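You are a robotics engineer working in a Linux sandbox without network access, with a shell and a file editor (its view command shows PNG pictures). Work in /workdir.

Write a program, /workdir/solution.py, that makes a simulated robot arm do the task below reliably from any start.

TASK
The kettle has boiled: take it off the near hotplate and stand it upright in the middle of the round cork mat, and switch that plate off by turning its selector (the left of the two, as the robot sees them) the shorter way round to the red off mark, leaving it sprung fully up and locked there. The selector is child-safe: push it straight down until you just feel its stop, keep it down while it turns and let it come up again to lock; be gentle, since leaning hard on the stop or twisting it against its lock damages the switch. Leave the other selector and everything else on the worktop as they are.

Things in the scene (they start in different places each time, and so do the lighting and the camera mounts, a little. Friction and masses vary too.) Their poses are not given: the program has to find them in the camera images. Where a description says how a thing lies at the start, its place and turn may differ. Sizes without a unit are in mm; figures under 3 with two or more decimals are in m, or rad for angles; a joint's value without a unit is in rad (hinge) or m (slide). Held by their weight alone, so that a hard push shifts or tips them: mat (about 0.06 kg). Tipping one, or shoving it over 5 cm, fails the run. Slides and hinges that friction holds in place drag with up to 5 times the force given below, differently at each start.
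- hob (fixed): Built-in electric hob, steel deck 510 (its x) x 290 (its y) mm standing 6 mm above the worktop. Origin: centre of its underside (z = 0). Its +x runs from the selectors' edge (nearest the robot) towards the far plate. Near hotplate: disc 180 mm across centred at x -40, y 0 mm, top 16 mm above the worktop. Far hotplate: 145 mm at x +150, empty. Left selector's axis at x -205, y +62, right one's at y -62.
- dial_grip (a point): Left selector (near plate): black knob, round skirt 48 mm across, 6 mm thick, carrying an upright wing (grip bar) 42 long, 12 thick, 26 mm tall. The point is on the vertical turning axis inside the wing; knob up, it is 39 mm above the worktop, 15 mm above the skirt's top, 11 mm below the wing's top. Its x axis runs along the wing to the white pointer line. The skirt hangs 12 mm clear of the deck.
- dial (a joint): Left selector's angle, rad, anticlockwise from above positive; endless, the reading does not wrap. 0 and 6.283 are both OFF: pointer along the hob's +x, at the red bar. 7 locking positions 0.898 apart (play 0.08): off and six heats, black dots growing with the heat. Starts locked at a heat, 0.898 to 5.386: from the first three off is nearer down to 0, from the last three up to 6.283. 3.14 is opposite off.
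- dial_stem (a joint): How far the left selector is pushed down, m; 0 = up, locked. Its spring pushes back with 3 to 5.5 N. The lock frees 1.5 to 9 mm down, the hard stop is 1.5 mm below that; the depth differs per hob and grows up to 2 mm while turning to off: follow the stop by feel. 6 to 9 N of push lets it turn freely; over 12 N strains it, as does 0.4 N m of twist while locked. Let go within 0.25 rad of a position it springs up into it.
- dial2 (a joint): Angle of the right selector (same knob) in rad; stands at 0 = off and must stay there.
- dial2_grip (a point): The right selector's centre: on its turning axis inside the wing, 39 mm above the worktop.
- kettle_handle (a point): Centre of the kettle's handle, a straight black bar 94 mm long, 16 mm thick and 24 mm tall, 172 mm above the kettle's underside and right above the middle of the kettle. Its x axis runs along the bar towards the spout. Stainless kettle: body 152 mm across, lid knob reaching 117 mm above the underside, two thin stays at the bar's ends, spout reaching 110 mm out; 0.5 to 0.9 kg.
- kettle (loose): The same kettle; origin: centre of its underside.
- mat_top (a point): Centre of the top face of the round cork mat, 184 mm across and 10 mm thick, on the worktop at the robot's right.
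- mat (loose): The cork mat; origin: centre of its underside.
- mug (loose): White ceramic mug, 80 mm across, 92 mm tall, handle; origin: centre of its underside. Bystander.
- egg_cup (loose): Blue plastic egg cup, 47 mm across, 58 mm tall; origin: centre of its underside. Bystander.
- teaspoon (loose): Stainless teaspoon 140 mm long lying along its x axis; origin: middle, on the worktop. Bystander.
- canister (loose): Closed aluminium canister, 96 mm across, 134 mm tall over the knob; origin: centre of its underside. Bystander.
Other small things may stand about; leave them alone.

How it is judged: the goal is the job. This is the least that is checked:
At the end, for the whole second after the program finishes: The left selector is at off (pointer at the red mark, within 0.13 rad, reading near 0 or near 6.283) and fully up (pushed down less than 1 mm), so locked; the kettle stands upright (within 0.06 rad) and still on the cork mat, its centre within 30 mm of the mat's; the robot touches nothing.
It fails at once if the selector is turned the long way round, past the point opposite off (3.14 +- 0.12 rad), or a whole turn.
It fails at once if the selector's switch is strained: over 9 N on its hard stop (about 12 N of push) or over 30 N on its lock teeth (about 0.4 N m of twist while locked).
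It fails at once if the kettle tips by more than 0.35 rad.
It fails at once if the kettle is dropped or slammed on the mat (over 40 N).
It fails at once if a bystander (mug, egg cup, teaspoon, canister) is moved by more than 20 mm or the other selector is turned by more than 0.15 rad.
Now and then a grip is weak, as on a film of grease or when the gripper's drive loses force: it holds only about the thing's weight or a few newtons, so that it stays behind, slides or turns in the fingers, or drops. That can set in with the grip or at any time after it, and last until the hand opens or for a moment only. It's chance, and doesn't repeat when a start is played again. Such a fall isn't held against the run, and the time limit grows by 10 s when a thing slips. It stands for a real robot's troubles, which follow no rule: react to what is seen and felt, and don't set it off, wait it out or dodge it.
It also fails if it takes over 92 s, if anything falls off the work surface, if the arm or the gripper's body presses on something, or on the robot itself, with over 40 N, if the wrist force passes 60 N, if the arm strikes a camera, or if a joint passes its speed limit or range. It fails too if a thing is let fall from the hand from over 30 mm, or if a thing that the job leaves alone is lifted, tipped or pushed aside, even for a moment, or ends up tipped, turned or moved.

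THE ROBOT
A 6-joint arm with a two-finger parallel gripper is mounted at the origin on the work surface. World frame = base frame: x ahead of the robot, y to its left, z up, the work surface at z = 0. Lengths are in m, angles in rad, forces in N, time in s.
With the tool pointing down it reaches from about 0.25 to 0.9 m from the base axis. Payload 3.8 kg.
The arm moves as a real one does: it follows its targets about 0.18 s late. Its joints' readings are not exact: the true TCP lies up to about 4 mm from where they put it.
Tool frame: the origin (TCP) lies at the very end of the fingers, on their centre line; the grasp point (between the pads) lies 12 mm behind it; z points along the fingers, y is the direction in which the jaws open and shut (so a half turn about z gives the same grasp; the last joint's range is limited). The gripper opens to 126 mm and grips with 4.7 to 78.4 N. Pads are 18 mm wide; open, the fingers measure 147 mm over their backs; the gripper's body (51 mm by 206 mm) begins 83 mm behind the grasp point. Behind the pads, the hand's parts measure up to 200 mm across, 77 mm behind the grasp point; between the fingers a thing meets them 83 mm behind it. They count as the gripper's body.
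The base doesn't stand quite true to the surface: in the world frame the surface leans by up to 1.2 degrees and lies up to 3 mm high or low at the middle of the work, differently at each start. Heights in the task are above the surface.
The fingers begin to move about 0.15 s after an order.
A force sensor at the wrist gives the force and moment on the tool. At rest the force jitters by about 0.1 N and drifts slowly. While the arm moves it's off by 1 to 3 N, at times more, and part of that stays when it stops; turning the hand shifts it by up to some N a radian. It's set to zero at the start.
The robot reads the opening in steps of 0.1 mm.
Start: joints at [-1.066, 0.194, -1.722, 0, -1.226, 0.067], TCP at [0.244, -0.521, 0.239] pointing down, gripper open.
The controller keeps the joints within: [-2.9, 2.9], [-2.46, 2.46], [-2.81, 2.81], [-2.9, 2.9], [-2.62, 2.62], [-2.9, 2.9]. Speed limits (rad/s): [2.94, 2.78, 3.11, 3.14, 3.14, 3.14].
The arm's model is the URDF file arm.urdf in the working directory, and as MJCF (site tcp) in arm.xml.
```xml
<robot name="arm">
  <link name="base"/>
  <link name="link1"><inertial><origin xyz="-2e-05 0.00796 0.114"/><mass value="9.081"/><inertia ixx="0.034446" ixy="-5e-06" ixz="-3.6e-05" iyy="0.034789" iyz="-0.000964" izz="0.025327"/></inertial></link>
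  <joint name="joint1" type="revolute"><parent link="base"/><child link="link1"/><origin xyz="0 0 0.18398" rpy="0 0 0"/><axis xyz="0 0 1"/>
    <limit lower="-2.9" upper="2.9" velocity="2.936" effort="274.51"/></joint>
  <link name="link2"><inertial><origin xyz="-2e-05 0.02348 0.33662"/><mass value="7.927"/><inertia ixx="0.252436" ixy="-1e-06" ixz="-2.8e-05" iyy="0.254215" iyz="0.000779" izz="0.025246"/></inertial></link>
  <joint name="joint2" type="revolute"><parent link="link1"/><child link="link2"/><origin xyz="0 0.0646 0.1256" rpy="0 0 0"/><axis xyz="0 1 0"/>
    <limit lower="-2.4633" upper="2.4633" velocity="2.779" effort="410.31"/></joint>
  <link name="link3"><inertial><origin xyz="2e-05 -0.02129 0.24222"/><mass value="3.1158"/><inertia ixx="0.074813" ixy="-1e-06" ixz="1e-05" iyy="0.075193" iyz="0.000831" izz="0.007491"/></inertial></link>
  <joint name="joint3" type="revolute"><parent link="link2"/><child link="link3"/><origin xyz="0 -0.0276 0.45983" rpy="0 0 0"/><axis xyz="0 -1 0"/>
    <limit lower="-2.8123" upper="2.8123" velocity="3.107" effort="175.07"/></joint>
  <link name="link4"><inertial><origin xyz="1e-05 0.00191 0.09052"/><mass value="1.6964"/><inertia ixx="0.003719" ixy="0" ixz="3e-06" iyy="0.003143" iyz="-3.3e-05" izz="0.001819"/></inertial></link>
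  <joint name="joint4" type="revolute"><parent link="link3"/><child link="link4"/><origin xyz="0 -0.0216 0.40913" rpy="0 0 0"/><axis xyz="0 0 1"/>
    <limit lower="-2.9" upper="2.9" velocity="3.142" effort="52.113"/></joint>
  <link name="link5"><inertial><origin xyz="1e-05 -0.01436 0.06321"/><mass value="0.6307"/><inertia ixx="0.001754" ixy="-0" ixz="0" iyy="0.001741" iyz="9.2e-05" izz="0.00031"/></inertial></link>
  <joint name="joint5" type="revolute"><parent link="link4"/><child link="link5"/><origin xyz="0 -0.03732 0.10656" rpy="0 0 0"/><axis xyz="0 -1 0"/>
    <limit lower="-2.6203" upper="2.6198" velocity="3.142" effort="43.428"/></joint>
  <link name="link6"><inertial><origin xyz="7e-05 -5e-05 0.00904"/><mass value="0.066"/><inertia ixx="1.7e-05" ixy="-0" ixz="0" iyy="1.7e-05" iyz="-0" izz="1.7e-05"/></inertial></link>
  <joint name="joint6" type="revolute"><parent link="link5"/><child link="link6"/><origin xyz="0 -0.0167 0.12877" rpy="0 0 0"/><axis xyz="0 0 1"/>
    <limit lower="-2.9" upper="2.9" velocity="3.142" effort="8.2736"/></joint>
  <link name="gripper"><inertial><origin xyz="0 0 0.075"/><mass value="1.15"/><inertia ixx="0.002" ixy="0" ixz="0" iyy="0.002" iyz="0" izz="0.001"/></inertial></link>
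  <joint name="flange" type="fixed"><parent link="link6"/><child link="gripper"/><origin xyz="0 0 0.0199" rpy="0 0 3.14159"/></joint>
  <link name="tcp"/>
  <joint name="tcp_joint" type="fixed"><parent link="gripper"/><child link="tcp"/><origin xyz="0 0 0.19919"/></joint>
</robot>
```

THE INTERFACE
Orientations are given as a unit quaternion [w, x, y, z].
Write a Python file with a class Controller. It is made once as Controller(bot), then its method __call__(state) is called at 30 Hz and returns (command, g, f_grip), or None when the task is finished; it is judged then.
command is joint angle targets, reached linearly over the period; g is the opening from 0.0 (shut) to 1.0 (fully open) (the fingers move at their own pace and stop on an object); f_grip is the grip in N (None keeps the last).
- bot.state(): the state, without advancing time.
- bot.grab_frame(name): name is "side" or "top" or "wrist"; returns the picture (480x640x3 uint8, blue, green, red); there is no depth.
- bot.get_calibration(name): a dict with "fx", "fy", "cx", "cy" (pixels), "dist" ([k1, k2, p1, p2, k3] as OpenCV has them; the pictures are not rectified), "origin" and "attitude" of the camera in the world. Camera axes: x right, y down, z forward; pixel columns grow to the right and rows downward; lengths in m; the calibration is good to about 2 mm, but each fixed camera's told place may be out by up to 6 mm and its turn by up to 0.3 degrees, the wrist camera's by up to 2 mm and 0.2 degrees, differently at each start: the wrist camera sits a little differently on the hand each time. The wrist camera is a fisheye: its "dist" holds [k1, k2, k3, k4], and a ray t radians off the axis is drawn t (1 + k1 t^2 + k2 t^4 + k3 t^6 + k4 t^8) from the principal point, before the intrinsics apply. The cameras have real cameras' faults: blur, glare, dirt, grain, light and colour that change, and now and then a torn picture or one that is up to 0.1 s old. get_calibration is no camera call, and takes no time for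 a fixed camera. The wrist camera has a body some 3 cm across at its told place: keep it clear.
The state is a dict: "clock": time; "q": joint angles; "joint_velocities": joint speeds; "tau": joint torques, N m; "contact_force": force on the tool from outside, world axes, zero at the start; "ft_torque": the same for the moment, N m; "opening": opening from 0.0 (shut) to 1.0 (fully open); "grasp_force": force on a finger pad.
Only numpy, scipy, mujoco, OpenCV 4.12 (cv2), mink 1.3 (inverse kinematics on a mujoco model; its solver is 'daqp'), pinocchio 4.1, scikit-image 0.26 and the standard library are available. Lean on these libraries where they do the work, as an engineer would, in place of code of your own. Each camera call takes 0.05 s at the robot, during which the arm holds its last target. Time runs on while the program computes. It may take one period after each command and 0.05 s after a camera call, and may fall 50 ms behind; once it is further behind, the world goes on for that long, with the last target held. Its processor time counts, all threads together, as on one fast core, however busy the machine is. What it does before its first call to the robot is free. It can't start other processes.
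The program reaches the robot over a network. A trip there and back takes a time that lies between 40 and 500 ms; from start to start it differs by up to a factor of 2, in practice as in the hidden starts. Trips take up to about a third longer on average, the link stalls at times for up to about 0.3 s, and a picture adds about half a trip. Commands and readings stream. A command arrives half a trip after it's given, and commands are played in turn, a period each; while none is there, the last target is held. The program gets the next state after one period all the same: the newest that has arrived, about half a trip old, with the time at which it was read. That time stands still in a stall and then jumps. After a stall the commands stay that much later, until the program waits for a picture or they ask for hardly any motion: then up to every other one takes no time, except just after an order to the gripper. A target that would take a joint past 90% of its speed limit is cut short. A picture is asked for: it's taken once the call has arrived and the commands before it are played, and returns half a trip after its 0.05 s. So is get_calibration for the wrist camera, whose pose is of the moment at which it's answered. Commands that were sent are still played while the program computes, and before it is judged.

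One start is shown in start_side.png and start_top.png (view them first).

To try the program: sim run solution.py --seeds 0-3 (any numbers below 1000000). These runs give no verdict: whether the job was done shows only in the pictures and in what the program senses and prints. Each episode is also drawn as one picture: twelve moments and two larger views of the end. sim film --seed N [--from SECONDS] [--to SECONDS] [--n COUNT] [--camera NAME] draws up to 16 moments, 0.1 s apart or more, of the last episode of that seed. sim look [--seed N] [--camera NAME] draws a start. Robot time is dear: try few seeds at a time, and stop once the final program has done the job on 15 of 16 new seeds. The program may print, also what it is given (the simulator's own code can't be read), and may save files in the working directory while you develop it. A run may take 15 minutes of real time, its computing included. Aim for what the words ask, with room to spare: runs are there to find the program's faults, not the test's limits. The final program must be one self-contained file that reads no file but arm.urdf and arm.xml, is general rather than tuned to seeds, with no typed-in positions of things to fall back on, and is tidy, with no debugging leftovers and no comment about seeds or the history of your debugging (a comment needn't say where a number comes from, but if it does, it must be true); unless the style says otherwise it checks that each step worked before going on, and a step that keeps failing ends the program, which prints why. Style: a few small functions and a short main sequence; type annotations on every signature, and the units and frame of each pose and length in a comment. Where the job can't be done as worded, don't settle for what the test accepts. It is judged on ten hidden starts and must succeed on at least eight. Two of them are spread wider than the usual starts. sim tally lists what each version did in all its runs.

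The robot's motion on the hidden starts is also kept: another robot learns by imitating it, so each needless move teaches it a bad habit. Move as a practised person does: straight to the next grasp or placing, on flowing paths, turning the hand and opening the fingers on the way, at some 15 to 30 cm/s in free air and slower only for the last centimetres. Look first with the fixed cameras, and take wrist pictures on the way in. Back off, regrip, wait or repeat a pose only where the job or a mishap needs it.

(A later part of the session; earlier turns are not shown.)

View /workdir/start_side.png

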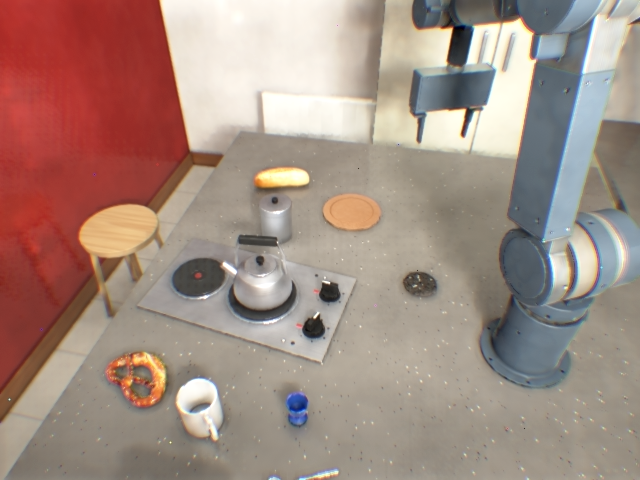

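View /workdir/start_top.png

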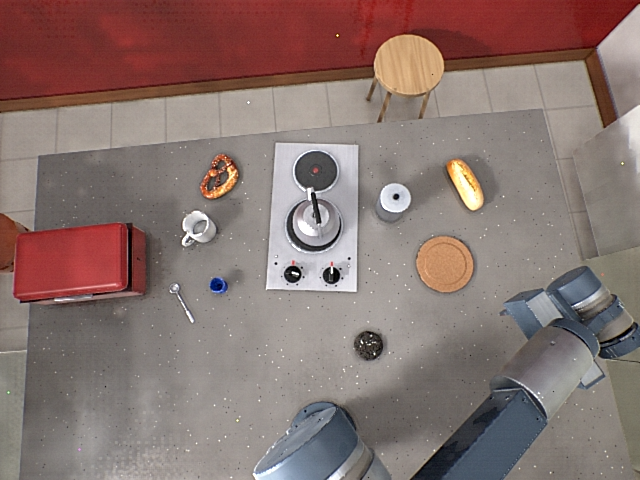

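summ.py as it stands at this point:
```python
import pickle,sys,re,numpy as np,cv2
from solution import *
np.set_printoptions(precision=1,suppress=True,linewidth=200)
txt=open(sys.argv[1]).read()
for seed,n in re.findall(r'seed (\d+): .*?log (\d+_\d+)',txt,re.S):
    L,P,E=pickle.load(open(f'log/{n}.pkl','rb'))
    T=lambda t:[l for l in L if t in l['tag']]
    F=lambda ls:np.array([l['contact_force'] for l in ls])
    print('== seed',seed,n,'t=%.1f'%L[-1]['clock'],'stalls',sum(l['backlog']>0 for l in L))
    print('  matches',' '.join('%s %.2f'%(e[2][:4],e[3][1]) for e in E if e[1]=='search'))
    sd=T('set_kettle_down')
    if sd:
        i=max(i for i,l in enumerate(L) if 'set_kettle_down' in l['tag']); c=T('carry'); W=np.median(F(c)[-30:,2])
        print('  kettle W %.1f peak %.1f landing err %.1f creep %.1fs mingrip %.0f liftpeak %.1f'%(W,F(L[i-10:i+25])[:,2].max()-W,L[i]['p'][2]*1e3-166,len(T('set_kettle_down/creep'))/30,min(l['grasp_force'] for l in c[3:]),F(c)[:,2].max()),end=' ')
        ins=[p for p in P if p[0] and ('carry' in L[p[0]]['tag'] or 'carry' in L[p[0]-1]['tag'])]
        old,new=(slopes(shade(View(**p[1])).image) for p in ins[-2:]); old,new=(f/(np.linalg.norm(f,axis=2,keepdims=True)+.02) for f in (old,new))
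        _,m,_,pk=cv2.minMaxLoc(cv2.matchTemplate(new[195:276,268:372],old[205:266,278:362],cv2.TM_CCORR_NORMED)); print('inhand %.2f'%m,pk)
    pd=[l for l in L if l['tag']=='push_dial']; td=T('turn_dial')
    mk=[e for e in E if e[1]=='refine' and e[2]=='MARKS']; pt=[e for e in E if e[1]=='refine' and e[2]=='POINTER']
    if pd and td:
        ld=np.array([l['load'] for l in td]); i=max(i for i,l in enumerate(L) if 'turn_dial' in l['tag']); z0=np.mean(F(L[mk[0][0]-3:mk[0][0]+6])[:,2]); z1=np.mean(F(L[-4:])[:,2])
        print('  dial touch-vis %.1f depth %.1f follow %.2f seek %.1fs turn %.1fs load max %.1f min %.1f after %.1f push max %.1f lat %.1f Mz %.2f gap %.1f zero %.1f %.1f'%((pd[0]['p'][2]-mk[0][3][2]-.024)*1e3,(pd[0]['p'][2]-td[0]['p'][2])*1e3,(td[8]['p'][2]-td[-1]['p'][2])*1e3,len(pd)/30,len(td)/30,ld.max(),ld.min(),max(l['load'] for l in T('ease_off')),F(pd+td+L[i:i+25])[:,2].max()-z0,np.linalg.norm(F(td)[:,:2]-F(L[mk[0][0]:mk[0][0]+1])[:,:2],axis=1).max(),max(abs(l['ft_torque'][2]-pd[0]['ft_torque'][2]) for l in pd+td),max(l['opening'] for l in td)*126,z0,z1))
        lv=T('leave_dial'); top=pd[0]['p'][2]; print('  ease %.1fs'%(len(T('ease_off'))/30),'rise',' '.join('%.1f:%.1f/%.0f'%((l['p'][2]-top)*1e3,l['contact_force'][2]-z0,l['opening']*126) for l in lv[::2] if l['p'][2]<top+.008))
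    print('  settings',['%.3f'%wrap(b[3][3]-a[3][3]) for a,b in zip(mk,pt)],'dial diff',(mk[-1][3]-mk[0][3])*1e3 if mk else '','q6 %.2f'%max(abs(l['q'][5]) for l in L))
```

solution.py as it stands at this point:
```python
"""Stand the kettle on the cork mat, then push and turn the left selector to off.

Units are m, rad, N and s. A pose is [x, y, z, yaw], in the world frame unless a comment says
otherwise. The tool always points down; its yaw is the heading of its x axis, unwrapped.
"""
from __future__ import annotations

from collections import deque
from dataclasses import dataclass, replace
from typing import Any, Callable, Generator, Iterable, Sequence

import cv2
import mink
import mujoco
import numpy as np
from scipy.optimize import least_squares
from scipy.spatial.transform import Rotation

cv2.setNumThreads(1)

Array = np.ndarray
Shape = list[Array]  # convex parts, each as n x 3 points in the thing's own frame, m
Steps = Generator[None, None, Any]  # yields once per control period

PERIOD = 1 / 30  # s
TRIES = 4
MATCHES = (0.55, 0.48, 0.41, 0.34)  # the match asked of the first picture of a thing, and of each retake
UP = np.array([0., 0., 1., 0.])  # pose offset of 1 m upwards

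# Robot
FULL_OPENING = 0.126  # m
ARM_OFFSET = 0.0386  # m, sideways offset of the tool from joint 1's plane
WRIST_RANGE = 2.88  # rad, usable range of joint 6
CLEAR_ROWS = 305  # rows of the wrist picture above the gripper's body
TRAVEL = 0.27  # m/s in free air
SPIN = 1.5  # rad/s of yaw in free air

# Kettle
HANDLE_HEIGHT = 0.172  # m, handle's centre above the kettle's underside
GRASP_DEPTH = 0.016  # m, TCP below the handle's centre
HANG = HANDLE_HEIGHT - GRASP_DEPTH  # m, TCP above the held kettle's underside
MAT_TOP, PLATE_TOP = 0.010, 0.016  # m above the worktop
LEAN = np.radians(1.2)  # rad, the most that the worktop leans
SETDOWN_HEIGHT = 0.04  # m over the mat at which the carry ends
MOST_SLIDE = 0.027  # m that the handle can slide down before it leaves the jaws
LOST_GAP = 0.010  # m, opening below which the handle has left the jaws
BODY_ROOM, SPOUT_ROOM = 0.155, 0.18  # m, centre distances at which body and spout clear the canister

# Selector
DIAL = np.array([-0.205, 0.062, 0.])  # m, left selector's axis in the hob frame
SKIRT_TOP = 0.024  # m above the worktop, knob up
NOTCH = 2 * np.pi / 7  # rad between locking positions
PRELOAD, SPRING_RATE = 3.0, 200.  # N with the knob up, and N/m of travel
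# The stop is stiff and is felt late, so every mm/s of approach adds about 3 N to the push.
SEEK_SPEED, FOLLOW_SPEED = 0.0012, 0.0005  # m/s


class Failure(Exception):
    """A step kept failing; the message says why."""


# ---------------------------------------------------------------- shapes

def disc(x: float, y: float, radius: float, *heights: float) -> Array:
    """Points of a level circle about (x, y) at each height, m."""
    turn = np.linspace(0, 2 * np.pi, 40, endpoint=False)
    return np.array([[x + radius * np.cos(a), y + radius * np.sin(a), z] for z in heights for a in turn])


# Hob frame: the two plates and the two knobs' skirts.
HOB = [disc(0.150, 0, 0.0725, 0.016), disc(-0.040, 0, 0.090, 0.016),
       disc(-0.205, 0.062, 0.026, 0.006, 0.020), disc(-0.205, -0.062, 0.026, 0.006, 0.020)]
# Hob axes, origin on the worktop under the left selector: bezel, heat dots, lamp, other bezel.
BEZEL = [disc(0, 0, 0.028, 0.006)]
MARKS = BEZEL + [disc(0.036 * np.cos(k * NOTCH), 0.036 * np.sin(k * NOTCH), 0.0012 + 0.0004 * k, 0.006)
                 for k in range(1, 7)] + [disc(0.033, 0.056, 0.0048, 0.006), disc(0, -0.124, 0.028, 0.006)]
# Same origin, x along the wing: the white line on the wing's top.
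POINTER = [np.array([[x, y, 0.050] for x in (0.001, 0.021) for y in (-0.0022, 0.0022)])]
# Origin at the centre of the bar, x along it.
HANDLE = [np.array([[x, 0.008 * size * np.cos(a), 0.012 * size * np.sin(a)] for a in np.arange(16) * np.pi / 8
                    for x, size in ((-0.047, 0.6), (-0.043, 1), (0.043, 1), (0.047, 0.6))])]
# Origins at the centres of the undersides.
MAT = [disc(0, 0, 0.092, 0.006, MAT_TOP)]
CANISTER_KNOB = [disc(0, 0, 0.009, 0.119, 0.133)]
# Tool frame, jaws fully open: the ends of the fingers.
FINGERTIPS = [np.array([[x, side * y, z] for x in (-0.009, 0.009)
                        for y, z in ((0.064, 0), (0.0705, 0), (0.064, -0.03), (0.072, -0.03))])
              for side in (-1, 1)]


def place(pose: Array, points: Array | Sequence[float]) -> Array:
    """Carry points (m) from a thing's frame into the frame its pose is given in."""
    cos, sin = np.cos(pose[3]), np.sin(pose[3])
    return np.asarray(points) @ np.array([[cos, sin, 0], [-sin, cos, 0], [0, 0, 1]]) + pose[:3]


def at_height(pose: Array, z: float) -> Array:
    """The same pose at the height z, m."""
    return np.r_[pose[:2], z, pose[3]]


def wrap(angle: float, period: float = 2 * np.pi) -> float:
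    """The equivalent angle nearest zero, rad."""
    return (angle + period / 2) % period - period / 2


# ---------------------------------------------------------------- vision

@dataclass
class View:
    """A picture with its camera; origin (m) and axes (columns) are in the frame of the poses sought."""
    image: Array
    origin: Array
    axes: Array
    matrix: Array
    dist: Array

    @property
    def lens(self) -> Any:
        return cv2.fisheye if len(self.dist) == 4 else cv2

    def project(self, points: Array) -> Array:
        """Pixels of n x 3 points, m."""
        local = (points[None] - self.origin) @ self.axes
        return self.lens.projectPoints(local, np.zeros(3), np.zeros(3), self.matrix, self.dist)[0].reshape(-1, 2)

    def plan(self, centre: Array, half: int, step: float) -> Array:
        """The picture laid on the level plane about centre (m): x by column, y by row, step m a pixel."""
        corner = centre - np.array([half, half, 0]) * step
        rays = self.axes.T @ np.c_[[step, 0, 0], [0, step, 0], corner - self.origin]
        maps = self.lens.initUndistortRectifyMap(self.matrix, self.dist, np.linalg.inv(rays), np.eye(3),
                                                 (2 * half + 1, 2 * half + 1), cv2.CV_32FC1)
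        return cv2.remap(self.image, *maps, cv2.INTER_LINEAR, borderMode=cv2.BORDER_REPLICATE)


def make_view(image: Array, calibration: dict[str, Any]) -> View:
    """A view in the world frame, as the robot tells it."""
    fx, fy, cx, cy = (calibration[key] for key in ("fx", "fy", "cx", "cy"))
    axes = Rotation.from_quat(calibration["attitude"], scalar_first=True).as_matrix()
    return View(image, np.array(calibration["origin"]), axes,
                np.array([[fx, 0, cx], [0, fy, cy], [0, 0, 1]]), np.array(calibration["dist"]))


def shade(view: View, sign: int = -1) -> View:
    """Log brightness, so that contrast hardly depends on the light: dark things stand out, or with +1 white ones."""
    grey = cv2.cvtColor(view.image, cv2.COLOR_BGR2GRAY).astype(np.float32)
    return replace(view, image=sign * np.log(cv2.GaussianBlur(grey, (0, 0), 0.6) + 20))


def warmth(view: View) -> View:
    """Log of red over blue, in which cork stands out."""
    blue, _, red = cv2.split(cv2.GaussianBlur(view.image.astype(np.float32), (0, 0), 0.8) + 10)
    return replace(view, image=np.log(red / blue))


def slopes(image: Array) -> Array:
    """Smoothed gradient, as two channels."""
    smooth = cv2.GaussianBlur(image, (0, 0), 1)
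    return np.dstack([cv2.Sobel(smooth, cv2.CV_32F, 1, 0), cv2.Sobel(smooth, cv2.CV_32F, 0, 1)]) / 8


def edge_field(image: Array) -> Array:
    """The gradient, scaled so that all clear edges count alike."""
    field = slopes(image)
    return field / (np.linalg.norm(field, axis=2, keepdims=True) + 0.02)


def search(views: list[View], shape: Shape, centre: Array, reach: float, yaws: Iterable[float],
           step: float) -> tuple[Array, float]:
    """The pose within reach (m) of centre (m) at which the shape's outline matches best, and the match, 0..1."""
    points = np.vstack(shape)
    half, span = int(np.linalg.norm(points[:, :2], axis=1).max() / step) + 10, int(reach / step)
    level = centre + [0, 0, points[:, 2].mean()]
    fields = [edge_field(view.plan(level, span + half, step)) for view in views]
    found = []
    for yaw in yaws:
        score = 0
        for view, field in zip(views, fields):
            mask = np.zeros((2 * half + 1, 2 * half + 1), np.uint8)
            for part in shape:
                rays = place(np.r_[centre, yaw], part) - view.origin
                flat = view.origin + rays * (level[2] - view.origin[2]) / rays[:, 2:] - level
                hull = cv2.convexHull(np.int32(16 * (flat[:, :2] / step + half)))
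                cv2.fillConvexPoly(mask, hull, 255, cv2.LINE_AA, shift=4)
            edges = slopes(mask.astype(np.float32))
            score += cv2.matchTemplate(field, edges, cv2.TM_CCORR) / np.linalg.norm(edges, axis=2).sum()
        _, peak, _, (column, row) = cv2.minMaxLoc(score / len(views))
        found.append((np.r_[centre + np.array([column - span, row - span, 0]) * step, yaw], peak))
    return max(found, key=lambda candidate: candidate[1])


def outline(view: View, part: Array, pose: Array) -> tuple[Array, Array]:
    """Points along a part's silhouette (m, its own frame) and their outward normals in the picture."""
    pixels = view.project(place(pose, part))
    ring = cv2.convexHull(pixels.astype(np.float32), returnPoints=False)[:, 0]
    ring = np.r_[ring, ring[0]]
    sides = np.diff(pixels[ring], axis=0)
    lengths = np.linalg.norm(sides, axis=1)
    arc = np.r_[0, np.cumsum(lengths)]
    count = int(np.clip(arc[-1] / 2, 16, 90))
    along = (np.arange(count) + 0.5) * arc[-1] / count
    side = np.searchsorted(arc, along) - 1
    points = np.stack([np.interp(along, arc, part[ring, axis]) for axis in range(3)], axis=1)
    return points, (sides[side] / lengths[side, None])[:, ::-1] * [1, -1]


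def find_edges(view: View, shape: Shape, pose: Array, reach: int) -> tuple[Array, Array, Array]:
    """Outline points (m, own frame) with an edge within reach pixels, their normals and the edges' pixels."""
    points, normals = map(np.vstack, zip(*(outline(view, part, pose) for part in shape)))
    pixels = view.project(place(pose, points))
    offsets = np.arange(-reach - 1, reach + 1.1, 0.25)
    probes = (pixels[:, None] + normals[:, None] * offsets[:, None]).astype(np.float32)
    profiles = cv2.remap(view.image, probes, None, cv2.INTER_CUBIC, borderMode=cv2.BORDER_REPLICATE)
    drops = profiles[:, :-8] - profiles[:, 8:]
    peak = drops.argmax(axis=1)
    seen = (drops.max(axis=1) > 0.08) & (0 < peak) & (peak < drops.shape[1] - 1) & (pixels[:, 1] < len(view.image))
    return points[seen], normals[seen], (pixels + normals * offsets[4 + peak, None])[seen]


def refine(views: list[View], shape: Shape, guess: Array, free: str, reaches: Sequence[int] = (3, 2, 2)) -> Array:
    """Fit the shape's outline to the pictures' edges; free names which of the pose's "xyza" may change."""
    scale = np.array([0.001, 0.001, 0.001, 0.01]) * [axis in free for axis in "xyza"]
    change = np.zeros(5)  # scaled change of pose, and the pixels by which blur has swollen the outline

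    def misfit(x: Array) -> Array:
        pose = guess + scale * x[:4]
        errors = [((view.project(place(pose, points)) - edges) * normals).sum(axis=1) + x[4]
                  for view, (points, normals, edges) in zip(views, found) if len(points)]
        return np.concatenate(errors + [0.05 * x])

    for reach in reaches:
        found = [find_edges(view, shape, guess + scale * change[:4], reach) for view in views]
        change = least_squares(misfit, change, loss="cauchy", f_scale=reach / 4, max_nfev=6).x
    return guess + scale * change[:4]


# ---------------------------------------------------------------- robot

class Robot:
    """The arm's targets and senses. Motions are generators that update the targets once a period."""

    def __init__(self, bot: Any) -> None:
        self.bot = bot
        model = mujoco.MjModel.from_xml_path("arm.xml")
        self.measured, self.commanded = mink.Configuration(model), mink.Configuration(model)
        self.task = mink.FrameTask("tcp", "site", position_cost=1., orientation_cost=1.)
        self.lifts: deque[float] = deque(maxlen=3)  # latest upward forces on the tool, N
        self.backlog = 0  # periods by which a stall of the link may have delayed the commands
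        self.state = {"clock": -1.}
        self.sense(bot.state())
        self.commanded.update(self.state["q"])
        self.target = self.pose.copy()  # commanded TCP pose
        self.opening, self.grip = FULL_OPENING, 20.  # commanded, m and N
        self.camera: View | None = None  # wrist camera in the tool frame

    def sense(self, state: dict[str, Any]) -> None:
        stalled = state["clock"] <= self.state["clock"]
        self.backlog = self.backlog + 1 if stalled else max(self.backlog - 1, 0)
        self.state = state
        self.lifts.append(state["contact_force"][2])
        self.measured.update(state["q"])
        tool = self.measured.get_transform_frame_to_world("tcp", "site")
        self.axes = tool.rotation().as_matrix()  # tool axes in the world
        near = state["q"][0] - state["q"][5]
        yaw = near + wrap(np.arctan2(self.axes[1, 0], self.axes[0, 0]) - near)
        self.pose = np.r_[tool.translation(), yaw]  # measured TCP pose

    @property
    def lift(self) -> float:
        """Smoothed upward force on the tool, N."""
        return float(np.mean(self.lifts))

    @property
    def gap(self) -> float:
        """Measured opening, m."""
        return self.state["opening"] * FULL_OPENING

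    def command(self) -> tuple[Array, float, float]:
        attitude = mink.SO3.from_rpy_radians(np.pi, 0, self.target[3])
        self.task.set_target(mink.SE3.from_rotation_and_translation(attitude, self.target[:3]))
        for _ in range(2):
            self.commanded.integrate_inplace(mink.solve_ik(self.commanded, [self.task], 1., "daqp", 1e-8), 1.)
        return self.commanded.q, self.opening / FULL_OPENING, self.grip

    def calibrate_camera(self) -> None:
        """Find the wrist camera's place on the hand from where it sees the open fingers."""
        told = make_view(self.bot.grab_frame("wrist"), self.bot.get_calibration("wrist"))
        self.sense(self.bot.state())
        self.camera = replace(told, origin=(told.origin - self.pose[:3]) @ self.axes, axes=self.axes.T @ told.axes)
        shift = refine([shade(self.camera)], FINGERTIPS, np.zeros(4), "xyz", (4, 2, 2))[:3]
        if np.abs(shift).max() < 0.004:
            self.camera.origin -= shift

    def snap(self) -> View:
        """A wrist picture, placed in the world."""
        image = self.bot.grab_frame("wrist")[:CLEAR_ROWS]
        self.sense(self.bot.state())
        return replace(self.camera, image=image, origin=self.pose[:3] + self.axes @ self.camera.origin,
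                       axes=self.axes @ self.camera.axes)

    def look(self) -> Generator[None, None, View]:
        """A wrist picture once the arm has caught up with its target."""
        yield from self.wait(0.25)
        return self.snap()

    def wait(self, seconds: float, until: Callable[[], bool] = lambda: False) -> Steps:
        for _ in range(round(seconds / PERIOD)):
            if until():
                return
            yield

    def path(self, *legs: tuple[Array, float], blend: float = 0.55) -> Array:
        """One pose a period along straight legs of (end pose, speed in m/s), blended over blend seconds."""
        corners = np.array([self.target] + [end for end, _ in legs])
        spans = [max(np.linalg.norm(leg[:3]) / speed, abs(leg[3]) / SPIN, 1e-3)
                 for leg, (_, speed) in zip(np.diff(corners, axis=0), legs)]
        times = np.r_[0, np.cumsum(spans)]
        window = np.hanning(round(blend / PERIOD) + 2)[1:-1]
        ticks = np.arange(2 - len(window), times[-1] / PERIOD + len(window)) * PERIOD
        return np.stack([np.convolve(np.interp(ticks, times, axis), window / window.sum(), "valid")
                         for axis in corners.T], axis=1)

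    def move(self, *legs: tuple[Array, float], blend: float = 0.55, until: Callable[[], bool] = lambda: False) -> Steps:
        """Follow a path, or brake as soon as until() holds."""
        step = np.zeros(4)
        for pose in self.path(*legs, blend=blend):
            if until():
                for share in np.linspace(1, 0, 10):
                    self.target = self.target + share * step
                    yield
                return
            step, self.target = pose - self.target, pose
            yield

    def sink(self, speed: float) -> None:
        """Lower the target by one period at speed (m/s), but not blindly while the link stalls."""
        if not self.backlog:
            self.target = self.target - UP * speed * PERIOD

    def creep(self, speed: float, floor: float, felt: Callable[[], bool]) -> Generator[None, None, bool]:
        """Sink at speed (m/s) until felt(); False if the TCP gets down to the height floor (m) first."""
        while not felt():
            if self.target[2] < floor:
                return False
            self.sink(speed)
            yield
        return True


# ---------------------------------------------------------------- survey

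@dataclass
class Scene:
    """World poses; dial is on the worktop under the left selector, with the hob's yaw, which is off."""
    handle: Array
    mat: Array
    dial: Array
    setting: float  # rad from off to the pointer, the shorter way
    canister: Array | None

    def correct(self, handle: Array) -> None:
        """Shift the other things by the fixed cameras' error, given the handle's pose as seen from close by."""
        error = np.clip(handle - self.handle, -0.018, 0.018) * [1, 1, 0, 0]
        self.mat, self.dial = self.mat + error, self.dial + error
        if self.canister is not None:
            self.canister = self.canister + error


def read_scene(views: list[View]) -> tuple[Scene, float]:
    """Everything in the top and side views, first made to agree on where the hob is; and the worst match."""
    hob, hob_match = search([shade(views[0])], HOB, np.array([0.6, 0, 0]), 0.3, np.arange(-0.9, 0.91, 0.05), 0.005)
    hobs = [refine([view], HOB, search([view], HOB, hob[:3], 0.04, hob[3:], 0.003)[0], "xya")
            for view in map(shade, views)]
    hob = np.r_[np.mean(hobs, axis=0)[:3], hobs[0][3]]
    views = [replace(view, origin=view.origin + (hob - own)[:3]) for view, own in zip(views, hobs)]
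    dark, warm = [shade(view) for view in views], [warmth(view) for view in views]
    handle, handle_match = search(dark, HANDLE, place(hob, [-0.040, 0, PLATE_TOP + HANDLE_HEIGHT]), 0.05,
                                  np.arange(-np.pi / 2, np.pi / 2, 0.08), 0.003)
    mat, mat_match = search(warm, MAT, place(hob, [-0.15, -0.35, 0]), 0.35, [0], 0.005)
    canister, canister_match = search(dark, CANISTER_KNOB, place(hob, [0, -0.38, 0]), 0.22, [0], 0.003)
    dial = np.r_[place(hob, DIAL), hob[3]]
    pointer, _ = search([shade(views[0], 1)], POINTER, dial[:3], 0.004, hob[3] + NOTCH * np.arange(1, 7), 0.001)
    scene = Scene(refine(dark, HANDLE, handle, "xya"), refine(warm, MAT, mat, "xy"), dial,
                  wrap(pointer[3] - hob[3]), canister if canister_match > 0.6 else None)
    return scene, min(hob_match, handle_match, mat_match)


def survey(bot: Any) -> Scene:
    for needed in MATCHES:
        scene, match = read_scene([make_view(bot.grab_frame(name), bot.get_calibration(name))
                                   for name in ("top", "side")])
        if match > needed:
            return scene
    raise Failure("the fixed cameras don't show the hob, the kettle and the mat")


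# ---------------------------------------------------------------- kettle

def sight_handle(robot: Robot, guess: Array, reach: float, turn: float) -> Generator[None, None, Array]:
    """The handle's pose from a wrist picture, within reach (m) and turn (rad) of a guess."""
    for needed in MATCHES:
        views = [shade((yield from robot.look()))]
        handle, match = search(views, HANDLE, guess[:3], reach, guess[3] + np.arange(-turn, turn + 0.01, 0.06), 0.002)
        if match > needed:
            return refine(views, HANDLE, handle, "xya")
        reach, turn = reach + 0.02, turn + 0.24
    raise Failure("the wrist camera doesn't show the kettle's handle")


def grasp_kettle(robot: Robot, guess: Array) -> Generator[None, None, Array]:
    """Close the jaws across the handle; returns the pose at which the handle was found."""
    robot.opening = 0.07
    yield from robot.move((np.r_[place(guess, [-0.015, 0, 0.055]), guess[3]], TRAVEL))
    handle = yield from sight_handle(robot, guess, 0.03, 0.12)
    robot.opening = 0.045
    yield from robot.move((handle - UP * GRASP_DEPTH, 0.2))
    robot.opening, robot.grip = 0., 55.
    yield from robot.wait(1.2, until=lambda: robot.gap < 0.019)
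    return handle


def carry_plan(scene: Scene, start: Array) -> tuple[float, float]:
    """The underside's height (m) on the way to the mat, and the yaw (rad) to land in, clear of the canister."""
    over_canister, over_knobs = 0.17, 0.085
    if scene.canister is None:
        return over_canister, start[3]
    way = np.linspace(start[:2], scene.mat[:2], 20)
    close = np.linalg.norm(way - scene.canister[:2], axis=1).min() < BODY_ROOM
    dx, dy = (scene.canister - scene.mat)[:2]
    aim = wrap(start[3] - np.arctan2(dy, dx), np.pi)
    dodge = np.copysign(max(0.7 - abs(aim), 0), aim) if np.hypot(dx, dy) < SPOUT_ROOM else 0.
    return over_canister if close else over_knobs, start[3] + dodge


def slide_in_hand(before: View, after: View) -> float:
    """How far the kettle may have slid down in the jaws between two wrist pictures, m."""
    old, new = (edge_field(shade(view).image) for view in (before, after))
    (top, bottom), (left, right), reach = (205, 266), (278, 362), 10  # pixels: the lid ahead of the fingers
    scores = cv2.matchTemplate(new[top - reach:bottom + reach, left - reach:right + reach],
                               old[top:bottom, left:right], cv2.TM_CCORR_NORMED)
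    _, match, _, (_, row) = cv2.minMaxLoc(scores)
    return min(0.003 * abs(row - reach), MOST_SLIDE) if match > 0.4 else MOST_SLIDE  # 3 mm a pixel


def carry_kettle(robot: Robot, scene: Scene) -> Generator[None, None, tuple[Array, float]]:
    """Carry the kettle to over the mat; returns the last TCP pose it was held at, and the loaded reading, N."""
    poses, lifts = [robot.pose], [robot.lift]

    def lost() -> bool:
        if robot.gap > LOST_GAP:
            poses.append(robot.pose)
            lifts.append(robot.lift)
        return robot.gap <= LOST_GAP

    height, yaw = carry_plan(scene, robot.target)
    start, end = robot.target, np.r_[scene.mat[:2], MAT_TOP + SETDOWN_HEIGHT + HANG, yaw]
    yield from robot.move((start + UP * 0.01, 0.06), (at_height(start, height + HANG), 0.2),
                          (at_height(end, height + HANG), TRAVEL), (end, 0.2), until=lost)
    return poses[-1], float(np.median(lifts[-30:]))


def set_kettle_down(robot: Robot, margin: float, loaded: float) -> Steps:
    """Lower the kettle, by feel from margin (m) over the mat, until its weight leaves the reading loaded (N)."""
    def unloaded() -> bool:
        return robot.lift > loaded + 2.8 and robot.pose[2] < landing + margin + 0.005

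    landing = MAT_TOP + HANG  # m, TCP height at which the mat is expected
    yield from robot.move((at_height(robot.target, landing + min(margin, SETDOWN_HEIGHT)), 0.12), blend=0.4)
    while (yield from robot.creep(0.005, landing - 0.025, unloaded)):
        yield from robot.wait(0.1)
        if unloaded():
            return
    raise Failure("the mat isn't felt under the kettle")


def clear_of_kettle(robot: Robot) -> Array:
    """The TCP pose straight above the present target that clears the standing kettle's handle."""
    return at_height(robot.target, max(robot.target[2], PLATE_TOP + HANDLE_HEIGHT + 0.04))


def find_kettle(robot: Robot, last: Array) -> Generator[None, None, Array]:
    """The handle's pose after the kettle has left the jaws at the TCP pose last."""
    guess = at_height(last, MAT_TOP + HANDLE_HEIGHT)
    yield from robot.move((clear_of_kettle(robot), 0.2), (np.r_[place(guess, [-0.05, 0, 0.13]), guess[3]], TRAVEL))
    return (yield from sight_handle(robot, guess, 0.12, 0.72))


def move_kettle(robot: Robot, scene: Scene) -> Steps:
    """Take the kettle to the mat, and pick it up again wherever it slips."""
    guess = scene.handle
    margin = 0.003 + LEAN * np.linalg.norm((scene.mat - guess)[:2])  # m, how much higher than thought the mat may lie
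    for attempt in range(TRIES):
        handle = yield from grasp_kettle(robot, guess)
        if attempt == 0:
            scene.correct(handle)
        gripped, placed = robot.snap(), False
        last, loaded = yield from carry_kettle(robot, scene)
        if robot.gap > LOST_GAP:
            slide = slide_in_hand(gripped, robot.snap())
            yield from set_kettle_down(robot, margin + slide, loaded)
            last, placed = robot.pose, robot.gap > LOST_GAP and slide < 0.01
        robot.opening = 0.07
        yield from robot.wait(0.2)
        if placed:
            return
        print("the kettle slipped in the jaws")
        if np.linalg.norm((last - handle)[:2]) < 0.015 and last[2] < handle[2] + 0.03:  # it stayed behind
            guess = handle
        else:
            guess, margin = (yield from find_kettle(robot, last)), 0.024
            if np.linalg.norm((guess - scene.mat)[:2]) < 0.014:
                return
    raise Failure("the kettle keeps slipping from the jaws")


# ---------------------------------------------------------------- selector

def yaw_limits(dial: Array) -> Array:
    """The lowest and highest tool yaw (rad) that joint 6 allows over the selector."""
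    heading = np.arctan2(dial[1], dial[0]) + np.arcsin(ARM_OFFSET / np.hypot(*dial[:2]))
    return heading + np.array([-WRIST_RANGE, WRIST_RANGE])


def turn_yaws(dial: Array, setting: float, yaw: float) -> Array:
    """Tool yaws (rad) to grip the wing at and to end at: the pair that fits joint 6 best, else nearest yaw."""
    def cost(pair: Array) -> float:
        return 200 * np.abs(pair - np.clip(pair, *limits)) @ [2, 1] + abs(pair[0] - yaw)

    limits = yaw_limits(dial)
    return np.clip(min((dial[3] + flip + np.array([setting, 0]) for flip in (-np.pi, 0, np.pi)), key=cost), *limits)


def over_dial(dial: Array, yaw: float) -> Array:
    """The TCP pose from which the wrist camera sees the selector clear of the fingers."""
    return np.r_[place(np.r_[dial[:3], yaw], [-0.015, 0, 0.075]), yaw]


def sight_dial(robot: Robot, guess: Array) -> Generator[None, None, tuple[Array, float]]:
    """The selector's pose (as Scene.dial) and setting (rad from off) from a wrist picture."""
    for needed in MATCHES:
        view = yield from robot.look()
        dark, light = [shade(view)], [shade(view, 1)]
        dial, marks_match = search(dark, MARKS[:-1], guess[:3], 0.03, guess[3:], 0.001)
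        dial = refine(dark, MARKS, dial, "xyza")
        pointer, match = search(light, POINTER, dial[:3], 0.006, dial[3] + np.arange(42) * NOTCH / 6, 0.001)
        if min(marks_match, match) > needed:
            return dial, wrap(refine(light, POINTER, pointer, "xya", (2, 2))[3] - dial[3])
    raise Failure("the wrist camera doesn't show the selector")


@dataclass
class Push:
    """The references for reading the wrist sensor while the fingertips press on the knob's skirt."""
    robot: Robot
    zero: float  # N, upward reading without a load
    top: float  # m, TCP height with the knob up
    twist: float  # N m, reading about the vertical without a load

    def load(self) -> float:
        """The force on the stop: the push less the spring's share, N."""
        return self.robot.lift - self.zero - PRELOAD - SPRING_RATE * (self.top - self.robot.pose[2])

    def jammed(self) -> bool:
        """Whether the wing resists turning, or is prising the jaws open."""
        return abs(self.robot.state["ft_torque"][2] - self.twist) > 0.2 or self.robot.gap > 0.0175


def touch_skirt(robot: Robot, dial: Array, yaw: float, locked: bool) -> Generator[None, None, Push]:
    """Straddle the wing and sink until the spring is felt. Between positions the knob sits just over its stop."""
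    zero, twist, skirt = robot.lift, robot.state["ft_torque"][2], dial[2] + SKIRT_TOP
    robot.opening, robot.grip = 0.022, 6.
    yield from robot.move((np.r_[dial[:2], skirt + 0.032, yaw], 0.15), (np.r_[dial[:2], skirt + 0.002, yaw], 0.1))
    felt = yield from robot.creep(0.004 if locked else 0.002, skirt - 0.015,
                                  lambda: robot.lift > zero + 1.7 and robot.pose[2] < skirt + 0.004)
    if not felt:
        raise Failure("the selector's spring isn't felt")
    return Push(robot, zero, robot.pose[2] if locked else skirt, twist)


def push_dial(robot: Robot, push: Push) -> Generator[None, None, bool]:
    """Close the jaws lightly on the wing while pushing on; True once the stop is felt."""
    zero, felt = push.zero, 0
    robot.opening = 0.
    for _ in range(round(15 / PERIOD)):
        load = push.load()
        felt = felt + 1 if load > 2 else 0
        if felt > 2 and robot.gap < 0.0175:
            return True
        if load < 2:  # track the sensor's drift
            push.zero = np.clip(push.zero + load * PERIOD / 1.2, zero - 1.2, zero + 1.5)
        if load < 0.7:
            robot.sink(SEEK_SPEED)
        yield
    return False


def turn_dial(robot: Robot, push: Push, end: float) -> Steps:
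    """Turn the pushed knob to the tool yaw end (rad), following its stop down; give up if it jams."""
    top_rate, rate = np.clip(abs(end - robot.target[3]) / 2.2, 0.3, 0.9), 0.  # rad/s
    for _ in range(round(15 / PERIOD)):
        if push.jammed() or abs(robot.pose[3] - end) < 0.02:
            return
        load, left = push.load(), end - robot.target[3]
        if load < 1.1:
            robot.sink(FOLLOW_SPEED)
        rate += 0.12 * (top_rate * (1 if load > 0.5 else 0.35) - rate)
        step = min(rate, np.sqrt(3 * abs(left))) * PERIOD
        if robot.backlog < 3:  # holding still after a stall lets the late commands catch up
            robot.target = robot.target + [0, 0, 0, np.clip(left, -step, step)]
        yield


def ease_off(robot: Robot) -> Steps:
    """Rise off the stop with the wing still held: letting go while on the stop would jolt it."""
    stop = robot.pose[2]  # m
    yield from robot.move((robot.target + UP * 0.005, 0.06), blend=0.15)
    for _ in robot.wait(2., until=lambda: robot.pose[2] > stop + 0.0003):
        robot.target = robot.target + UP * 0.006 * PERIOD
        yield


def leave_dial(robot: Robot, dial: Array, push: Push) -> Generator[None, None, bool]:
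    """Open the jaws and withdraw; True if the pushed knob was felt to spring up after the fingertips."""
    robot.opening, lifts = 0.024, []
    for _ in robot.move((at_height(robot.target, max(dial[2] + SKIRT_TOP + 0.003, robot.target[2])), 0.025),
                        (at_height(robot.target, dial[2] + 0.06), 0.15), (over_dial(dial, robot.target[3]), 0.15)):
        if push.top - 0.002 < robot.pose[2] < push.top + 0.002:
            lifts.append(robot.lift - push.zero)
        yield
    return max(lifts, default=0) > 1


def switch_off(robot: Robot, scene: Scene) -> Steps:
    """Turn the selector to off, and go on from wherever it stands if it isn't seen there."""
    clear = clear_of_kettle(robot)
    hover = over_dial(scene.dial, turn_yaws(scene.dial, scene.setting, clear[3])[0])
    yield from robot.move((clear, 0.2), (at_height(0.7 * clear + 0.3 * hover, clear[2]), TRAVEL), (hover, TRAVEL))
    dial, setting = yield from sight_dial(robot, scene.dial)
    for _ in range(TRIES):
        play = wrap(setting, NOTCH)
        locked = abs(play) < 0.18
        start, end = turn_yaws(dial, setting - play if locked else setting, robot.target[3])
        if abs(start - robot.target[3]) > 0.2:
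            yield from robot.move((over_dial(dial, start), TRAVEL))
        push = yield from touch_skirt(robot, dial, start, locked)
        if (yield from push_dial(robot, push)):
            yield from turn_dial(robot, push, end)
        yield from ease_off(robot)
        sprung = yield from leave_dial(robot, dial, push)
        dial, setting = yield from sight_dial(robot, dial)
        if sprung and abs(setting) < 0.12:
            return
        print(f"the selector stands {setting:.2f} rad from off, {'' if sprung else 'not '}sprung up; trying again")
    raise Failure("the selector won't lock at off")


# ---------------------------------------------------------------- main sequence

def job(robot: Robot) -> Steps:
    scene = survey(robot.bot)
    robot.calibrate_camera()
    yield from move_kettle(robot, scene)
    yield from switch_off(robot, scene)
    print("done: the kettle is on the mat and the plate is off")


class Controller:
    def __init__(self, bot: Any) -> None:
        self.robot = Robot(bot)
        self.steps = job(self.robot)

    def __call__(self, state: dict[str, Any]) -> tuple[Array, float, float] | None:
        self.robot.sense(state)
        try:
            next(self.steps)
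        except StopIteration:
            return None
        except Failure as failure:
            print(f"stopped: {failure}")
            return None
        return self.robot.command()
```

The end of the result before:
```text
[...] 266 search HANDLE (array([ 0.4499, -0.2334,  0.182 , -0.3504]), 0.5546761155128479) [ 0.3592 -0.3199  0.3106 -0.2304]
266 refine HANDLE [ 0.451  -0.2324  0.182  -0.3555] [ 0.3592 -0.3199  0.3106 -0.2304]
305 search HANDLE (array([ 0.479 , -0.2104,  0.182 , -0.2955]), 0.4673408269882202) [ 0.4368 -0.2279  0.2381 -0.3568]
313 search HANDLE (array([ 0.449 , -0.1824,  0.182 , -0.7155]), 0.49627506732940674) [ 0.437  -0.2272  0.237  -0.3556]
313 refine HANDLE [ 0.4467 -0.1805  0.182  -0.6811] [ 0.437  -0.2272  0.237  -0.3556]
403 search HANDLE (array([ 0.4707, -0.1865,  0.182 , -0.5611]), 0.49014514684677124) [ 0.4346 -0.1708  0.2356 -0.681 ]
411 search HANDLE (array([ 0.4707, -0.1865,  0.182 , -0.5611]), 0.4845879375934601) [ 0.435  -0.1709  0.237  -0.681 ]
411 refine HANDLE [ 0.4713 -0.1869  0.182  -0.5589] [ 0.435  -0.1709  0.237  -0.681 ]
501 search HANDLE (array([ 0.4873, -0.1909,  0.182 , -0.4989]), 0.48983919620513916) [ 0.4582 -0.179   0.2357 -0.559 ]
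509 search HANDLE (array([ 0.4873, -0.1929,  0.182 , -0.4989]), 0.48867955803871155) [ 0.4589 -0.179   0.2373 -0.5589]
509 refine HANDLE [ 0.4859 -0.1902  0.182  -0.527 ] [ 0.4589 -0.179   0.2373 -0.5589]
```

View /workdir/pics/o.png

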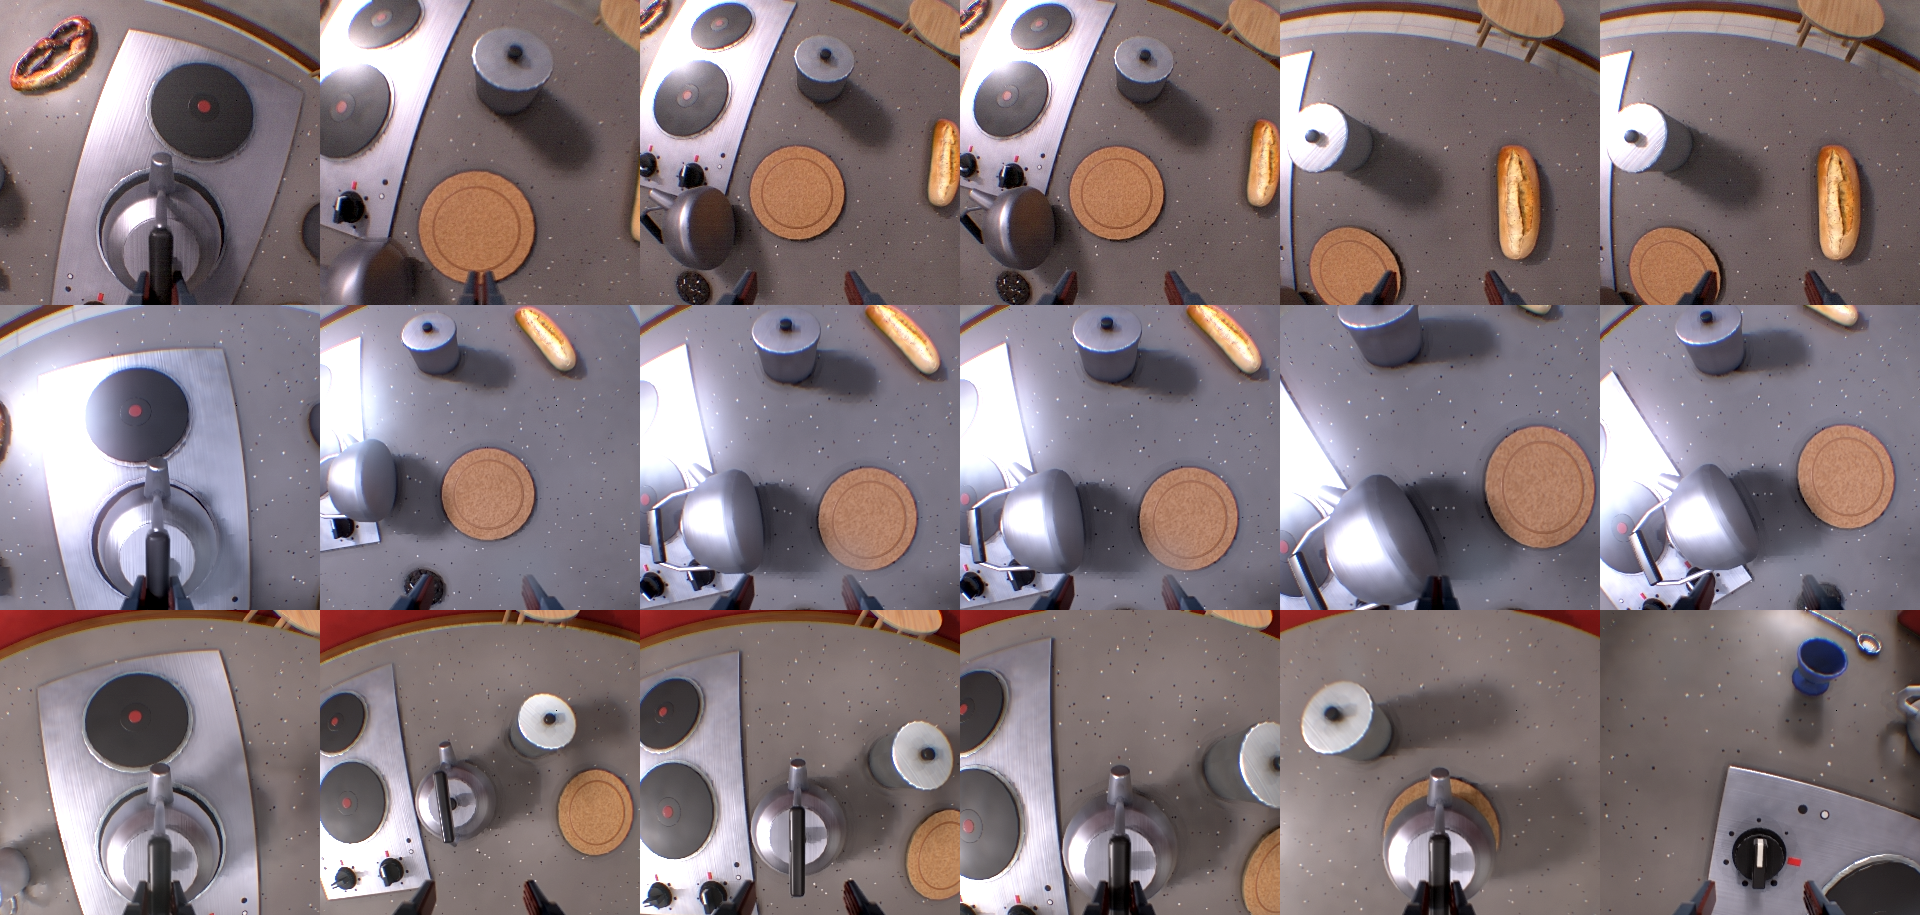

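```bash
cd /workdir; python - <<'E'
s=open('solution.py').read()
def rep(a,b,n=1):
    global s
    assert s.count(a)==n,a
    s=s.replace(a,b)
def between(a,b,new):
    global s
    i,j=s.index(a),s.index(b); s=s[:i]+new+s[j:]
rep('GRASP_DEPTH = 0.016','GRASP_DEPTH = 0.013')
rep('SETDOWN_HEIGHT = 0.04 ','SETDOWN_HEIGHT = 0.038 ')
rep('MOST_SLIDE = 0.027','MOST_SLIDE = 0.025')
rep('BODY_ROOM, SPOUT_ROOM = 0.155, 0.18  # m, centre distances at which body and spout clear the canister\n','')
between('def carry_plan','def slide_in_hand','''def carry_height(scene: Scene, start: Array) -> float:
    """The lowest safe height (m) for the kettle's underside on the way to the mat; a short fall doesn't tip it."""
    def passes(thing: Array, room: float) -> bool:  # room: m between the centres
        return np.linalg.norm(np.linspace(start[:2], scene.mat[:2], 40) - thing[:2], axis=1).min() < room

    if scene.canister is None or passes(scene.canister, 0.155):
        return 0.17
    if passes(place(scene.dial, [0, -2 * DIAL[1], 0]), 0.115):  # the right selector
        return 0.072
    return MAT_TOP + SETDOWN_HEIGHT


def landing_yaw(scene: Scene, yaw: float) -> float:
    """The yaw (rad) nearest the given one at which the spout clears a canister beside the mat."""
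    if scene.canister is None or np.linalg.norm((scene.canister - scene.mat)[:2]) > 0.18:
        return yaw
    dx, dy = (scene.canister - scene.mat)[:2]
    aim = wrap(yaw - np.arctan2(dy, dx), np.pi)
    return yaw + np.copysign(max(0.7 - abs(aim), 0), aim)


''')
between('    height, yaw = carry_plan','    return poses[-1]','''    start = robot.target
    end = np.r_[scene.mat[:2], MAT_TOP + SETDOWN_HEIGHT + HANG, landing_yaw(scene, start[3])]
    raised = start + UP * 0.042  # far enough for the jaws to clear a handle that stays behind
    level = carry_height(scene, start) + HANG
    yield from robot.move((start + UP * 0.008, 0.06), (raised, 0.11), (at_height(start, max(level, raised[2])), 0.22),
                          (at_height(end, level), TRAVEL), (end, 0.2), until=lost)
''')
rep('''    yield from robot.wait(1.2, until=lambda: robot.gap < 0.019)
    return handle''','''    yield from robot.wait(1.2, until=lambda: robot.gap < 0.019)
    picture = robot.snap()
    if robot.gap < LOST_GAP:
        raise Failure("the jaws closed on nothing: the kettle isn't standing where it seemed to")
    return handle, picture''')
rep('''-> Generator[None, None, Array]:
    """Close the jaws across the handle; returns the pose at which the handle was found."""''','''-> Generator[None, None, tuple[Array, View]]:
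    """Close the jaws across the handle; returns the handle's pose and a wrist picture of the grasp."""''')
rep('handle = yield from grasp_kettle','handle, gripped = yield from grasp_kettle')
rep('        gripped, placed = robot.snap(), False\n','')
rep('''        if robot.gap > LOST_GAP:
            slide =''','''        placed = False
        if robot.gap > LOST_GAP:
            slide =''')
rep('guess = at_height(last, MAT_TOP + HANDLE_HEIGHT)','guess = at_height(last, HANDLE_HEIGHT + 0.005)  # it may stand on the worktop, the mat or the hob')
rep('guess, margin = (yield from find_kettle(robot, last)), 0.024','guess, margin = (yield from find_kettle(robot, last)), 0.02')
rep('landing - 0.025, unloaded','landing - 0.03, unloaded')
rep('''np.linalg.norm((last - handle)[:2]) < 0.015 and last[2] < handle[2] + 0.03:  # it stayed behind
            guess = handle
''','''np.linalg.norm((last - handle)[:2]) < 0.015 and last[2] < handle[2] + 0.03:  # it stayed behind
            guess = handle
''')
open('solution.py','w').write(s)
t=open('summ.py').read().replace("*1e3-166","*1e3-169").replace("def x","def x")
t=t.replace("mingrip %.0f","top %.0f mingrip %.0f").replace("min(l['grasp_force'] for l in c[3:])","max(l['cmd'][2] for l in c)*1e3-159,min(l['grasp_force'] for l in c[3:])")
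open('summ.py','w').write(t)
E
sed -i 's/out\[0\],.17/out[0],.145/' inj.py
(cat solution.py devtail.py inj.py; echo "DROP_Y=-.22; SHORT=.11") > dev2.py; sim run dev2.py --seeds 14,15,16 > out.txt; grep -v -e printed out.txt; python summ.py out.txt
```

```text
seed 14: ran (41.58 s, 0.52 s of it while the program computed)
  peaks (forces smoothed over 0.04 s; joint_speed as a share of its limit): {'wrist_N': 15.81, 'joint_speed': 0.54}
    the kettle slipped in the jaws
    done: the kettle is on the mat and the plate is off
    log 19551_550
seed 15: ran (39.14 s, 0.5 s of it while the program computed)
  peaks (forces smoothed over 0.04 s; joint_speed as a share of its limit): {'wrist_N': 14.04, 'joint_speed': 0.28}
    the kettle slipped in the jaws
    done: the kettle is on the mat and the plate is off
    log 19549_936
seed 16: ran (39.82 s, 0.51 s of it while the program computed)
  peaks (forces smoothed over 0.04 s; joint_speed as a share of its limit): {'wrist_N': 17.26, 'joint_speed': 0.24}
    the kettle slipped in the jaws
    done: the kettle is on the mat and the plate is off
    log 19553_871
seed 14 drawn, picture: /workdir/pics/film_36_14.png
seed 15 drawn, picture: /workdir/pics/film_36_15.png
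seed 16 drawn, picture: /workdir/pics/film_36_16.png
3 run
== seed 14 19551_550 t=40.1 stalls 0
  matches HOB 0.78 HOB 0.78 HOB 0.65 HAND 0.67 MAT 0.75 CANI 0.74 POIN 0.86 HAND 0.74 HAND 0.74 HAND 0.81 MARK 0.81 POIN 0.91 MARK 0.80 POIN 0.88
  kettle W -6.6 peak 19.2 landing err -3.8 creep 5.2s top 56 mingrip 0 liftpeak 6.0 inhand 0.95 (10, 10)
  dial touch-vis 0.7 depth 9.2 follow 1.09 seek 7.3s turn 4.1s load max 4.5 min -0.7 after 1.3 push max 9.9 lat 14.9 Mz 0.03 gap 12.1 zero -0.2 0.1
  ease 0.6s rise -9.8:5.2/12 -9.4:5.2/12 -8.9:5.3/12 -8.6:3.7/12 -8.3:1.9/12 -8.2:4.8/14 -8.4:2.4/21 -8.2:-0.0/23 -7.0:3.4/24 -5.0:3.2/24 -2.5:2.9/24 0.7:0.5/24 4.9:-0.2/24
  settings ['-1.810', '-0.029'] dial diff [1.7 2.2 2.1 1.7] q6 1.86
== seed 15 19549_936 t=37.7 stalls 0
  matches HOB 0.79 HOB 0.79 HOB 0.68 HAND 0.68 MAT 0.79 CANI 0.70 POIN 0.86 HAND 0.76 HAND 0.76 HAND 0.77 MARK 0.74 POIN 0.79 MARK 0.70 POIN 0.64
  kettle W -5.6 peak 19.0 landing err 0.6 creep 4.3s top 57 mingrip 0 liftpeak 8.4 inhand 0.75 (9, 10)
  dial touch-vis 0.1 depth 6.3 follow 1.92 seek 4.6s turn 4.9s load max 3.9 min -0.5 after 3.5 push max 8.8 lat 5.8 Mz 0.03 gap 12.1 zero 0.4 0.6
  ease 0.6s rise -7.7:4.6/12 -7.1:4.5/12 -6.1:0.9/12 -5.0:5.0/12 -4.1:4.0/12 -3.6:3.9/14 -3.2:3.2/21 -2.8:3.3/23 -1.9:3.2/24 -0.3:2.4/24 1.9:-0.4/24 6.4:-0.4/24
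  settings ['-2.644', '-0.007'] dial diff [ 0.4 -1.1  0.5 -3.9] q6 2.65
== seed 16 19553_871 t=38.4 stalls 7
  matches HOB 0.76 HOB 0.71 HOB 0.57 HAND 0.71 MAT 0.77 CANI 0.73 POIN 0.80 HAND 0.74 HAND 0.64 HAND 0.77 MARK 0.79 POIN 0.90 MARK 0.81 POIN 0.89
  kettle W -4.8 peak 21.0 landing err 4.3 creep 4.7s top 72 mingrip 0 liftpeak 4.8 inhand 0.62 (10, 8)
  dial touch-vis -1.4 depth 7.6 follow 1.08 seek 5.6s turn 3.8s load max 3.4 min -0.7 after 1.6 push max 8.6 lat 9.9 Mz 0.04 gap 12.1 zero -0.0 -0.1
  ease 0.7s rise -8.3:4.7/12 -7.8:4.5/12 -7.4:4.1/12 -7.0:3.5/12 -6.8:1.9/12 -6.7:3.7/15 -6.4:4.4/22 -5.5:4.0/23 -4.0:3.0/24 -2.1:2.9/24 0.4:0.1/24 3.8:-0.8/24
  settings ['1.811', '0.014'] dial diff [ 0.5 -0.3  0.8 -3.1] q6 1.51
```

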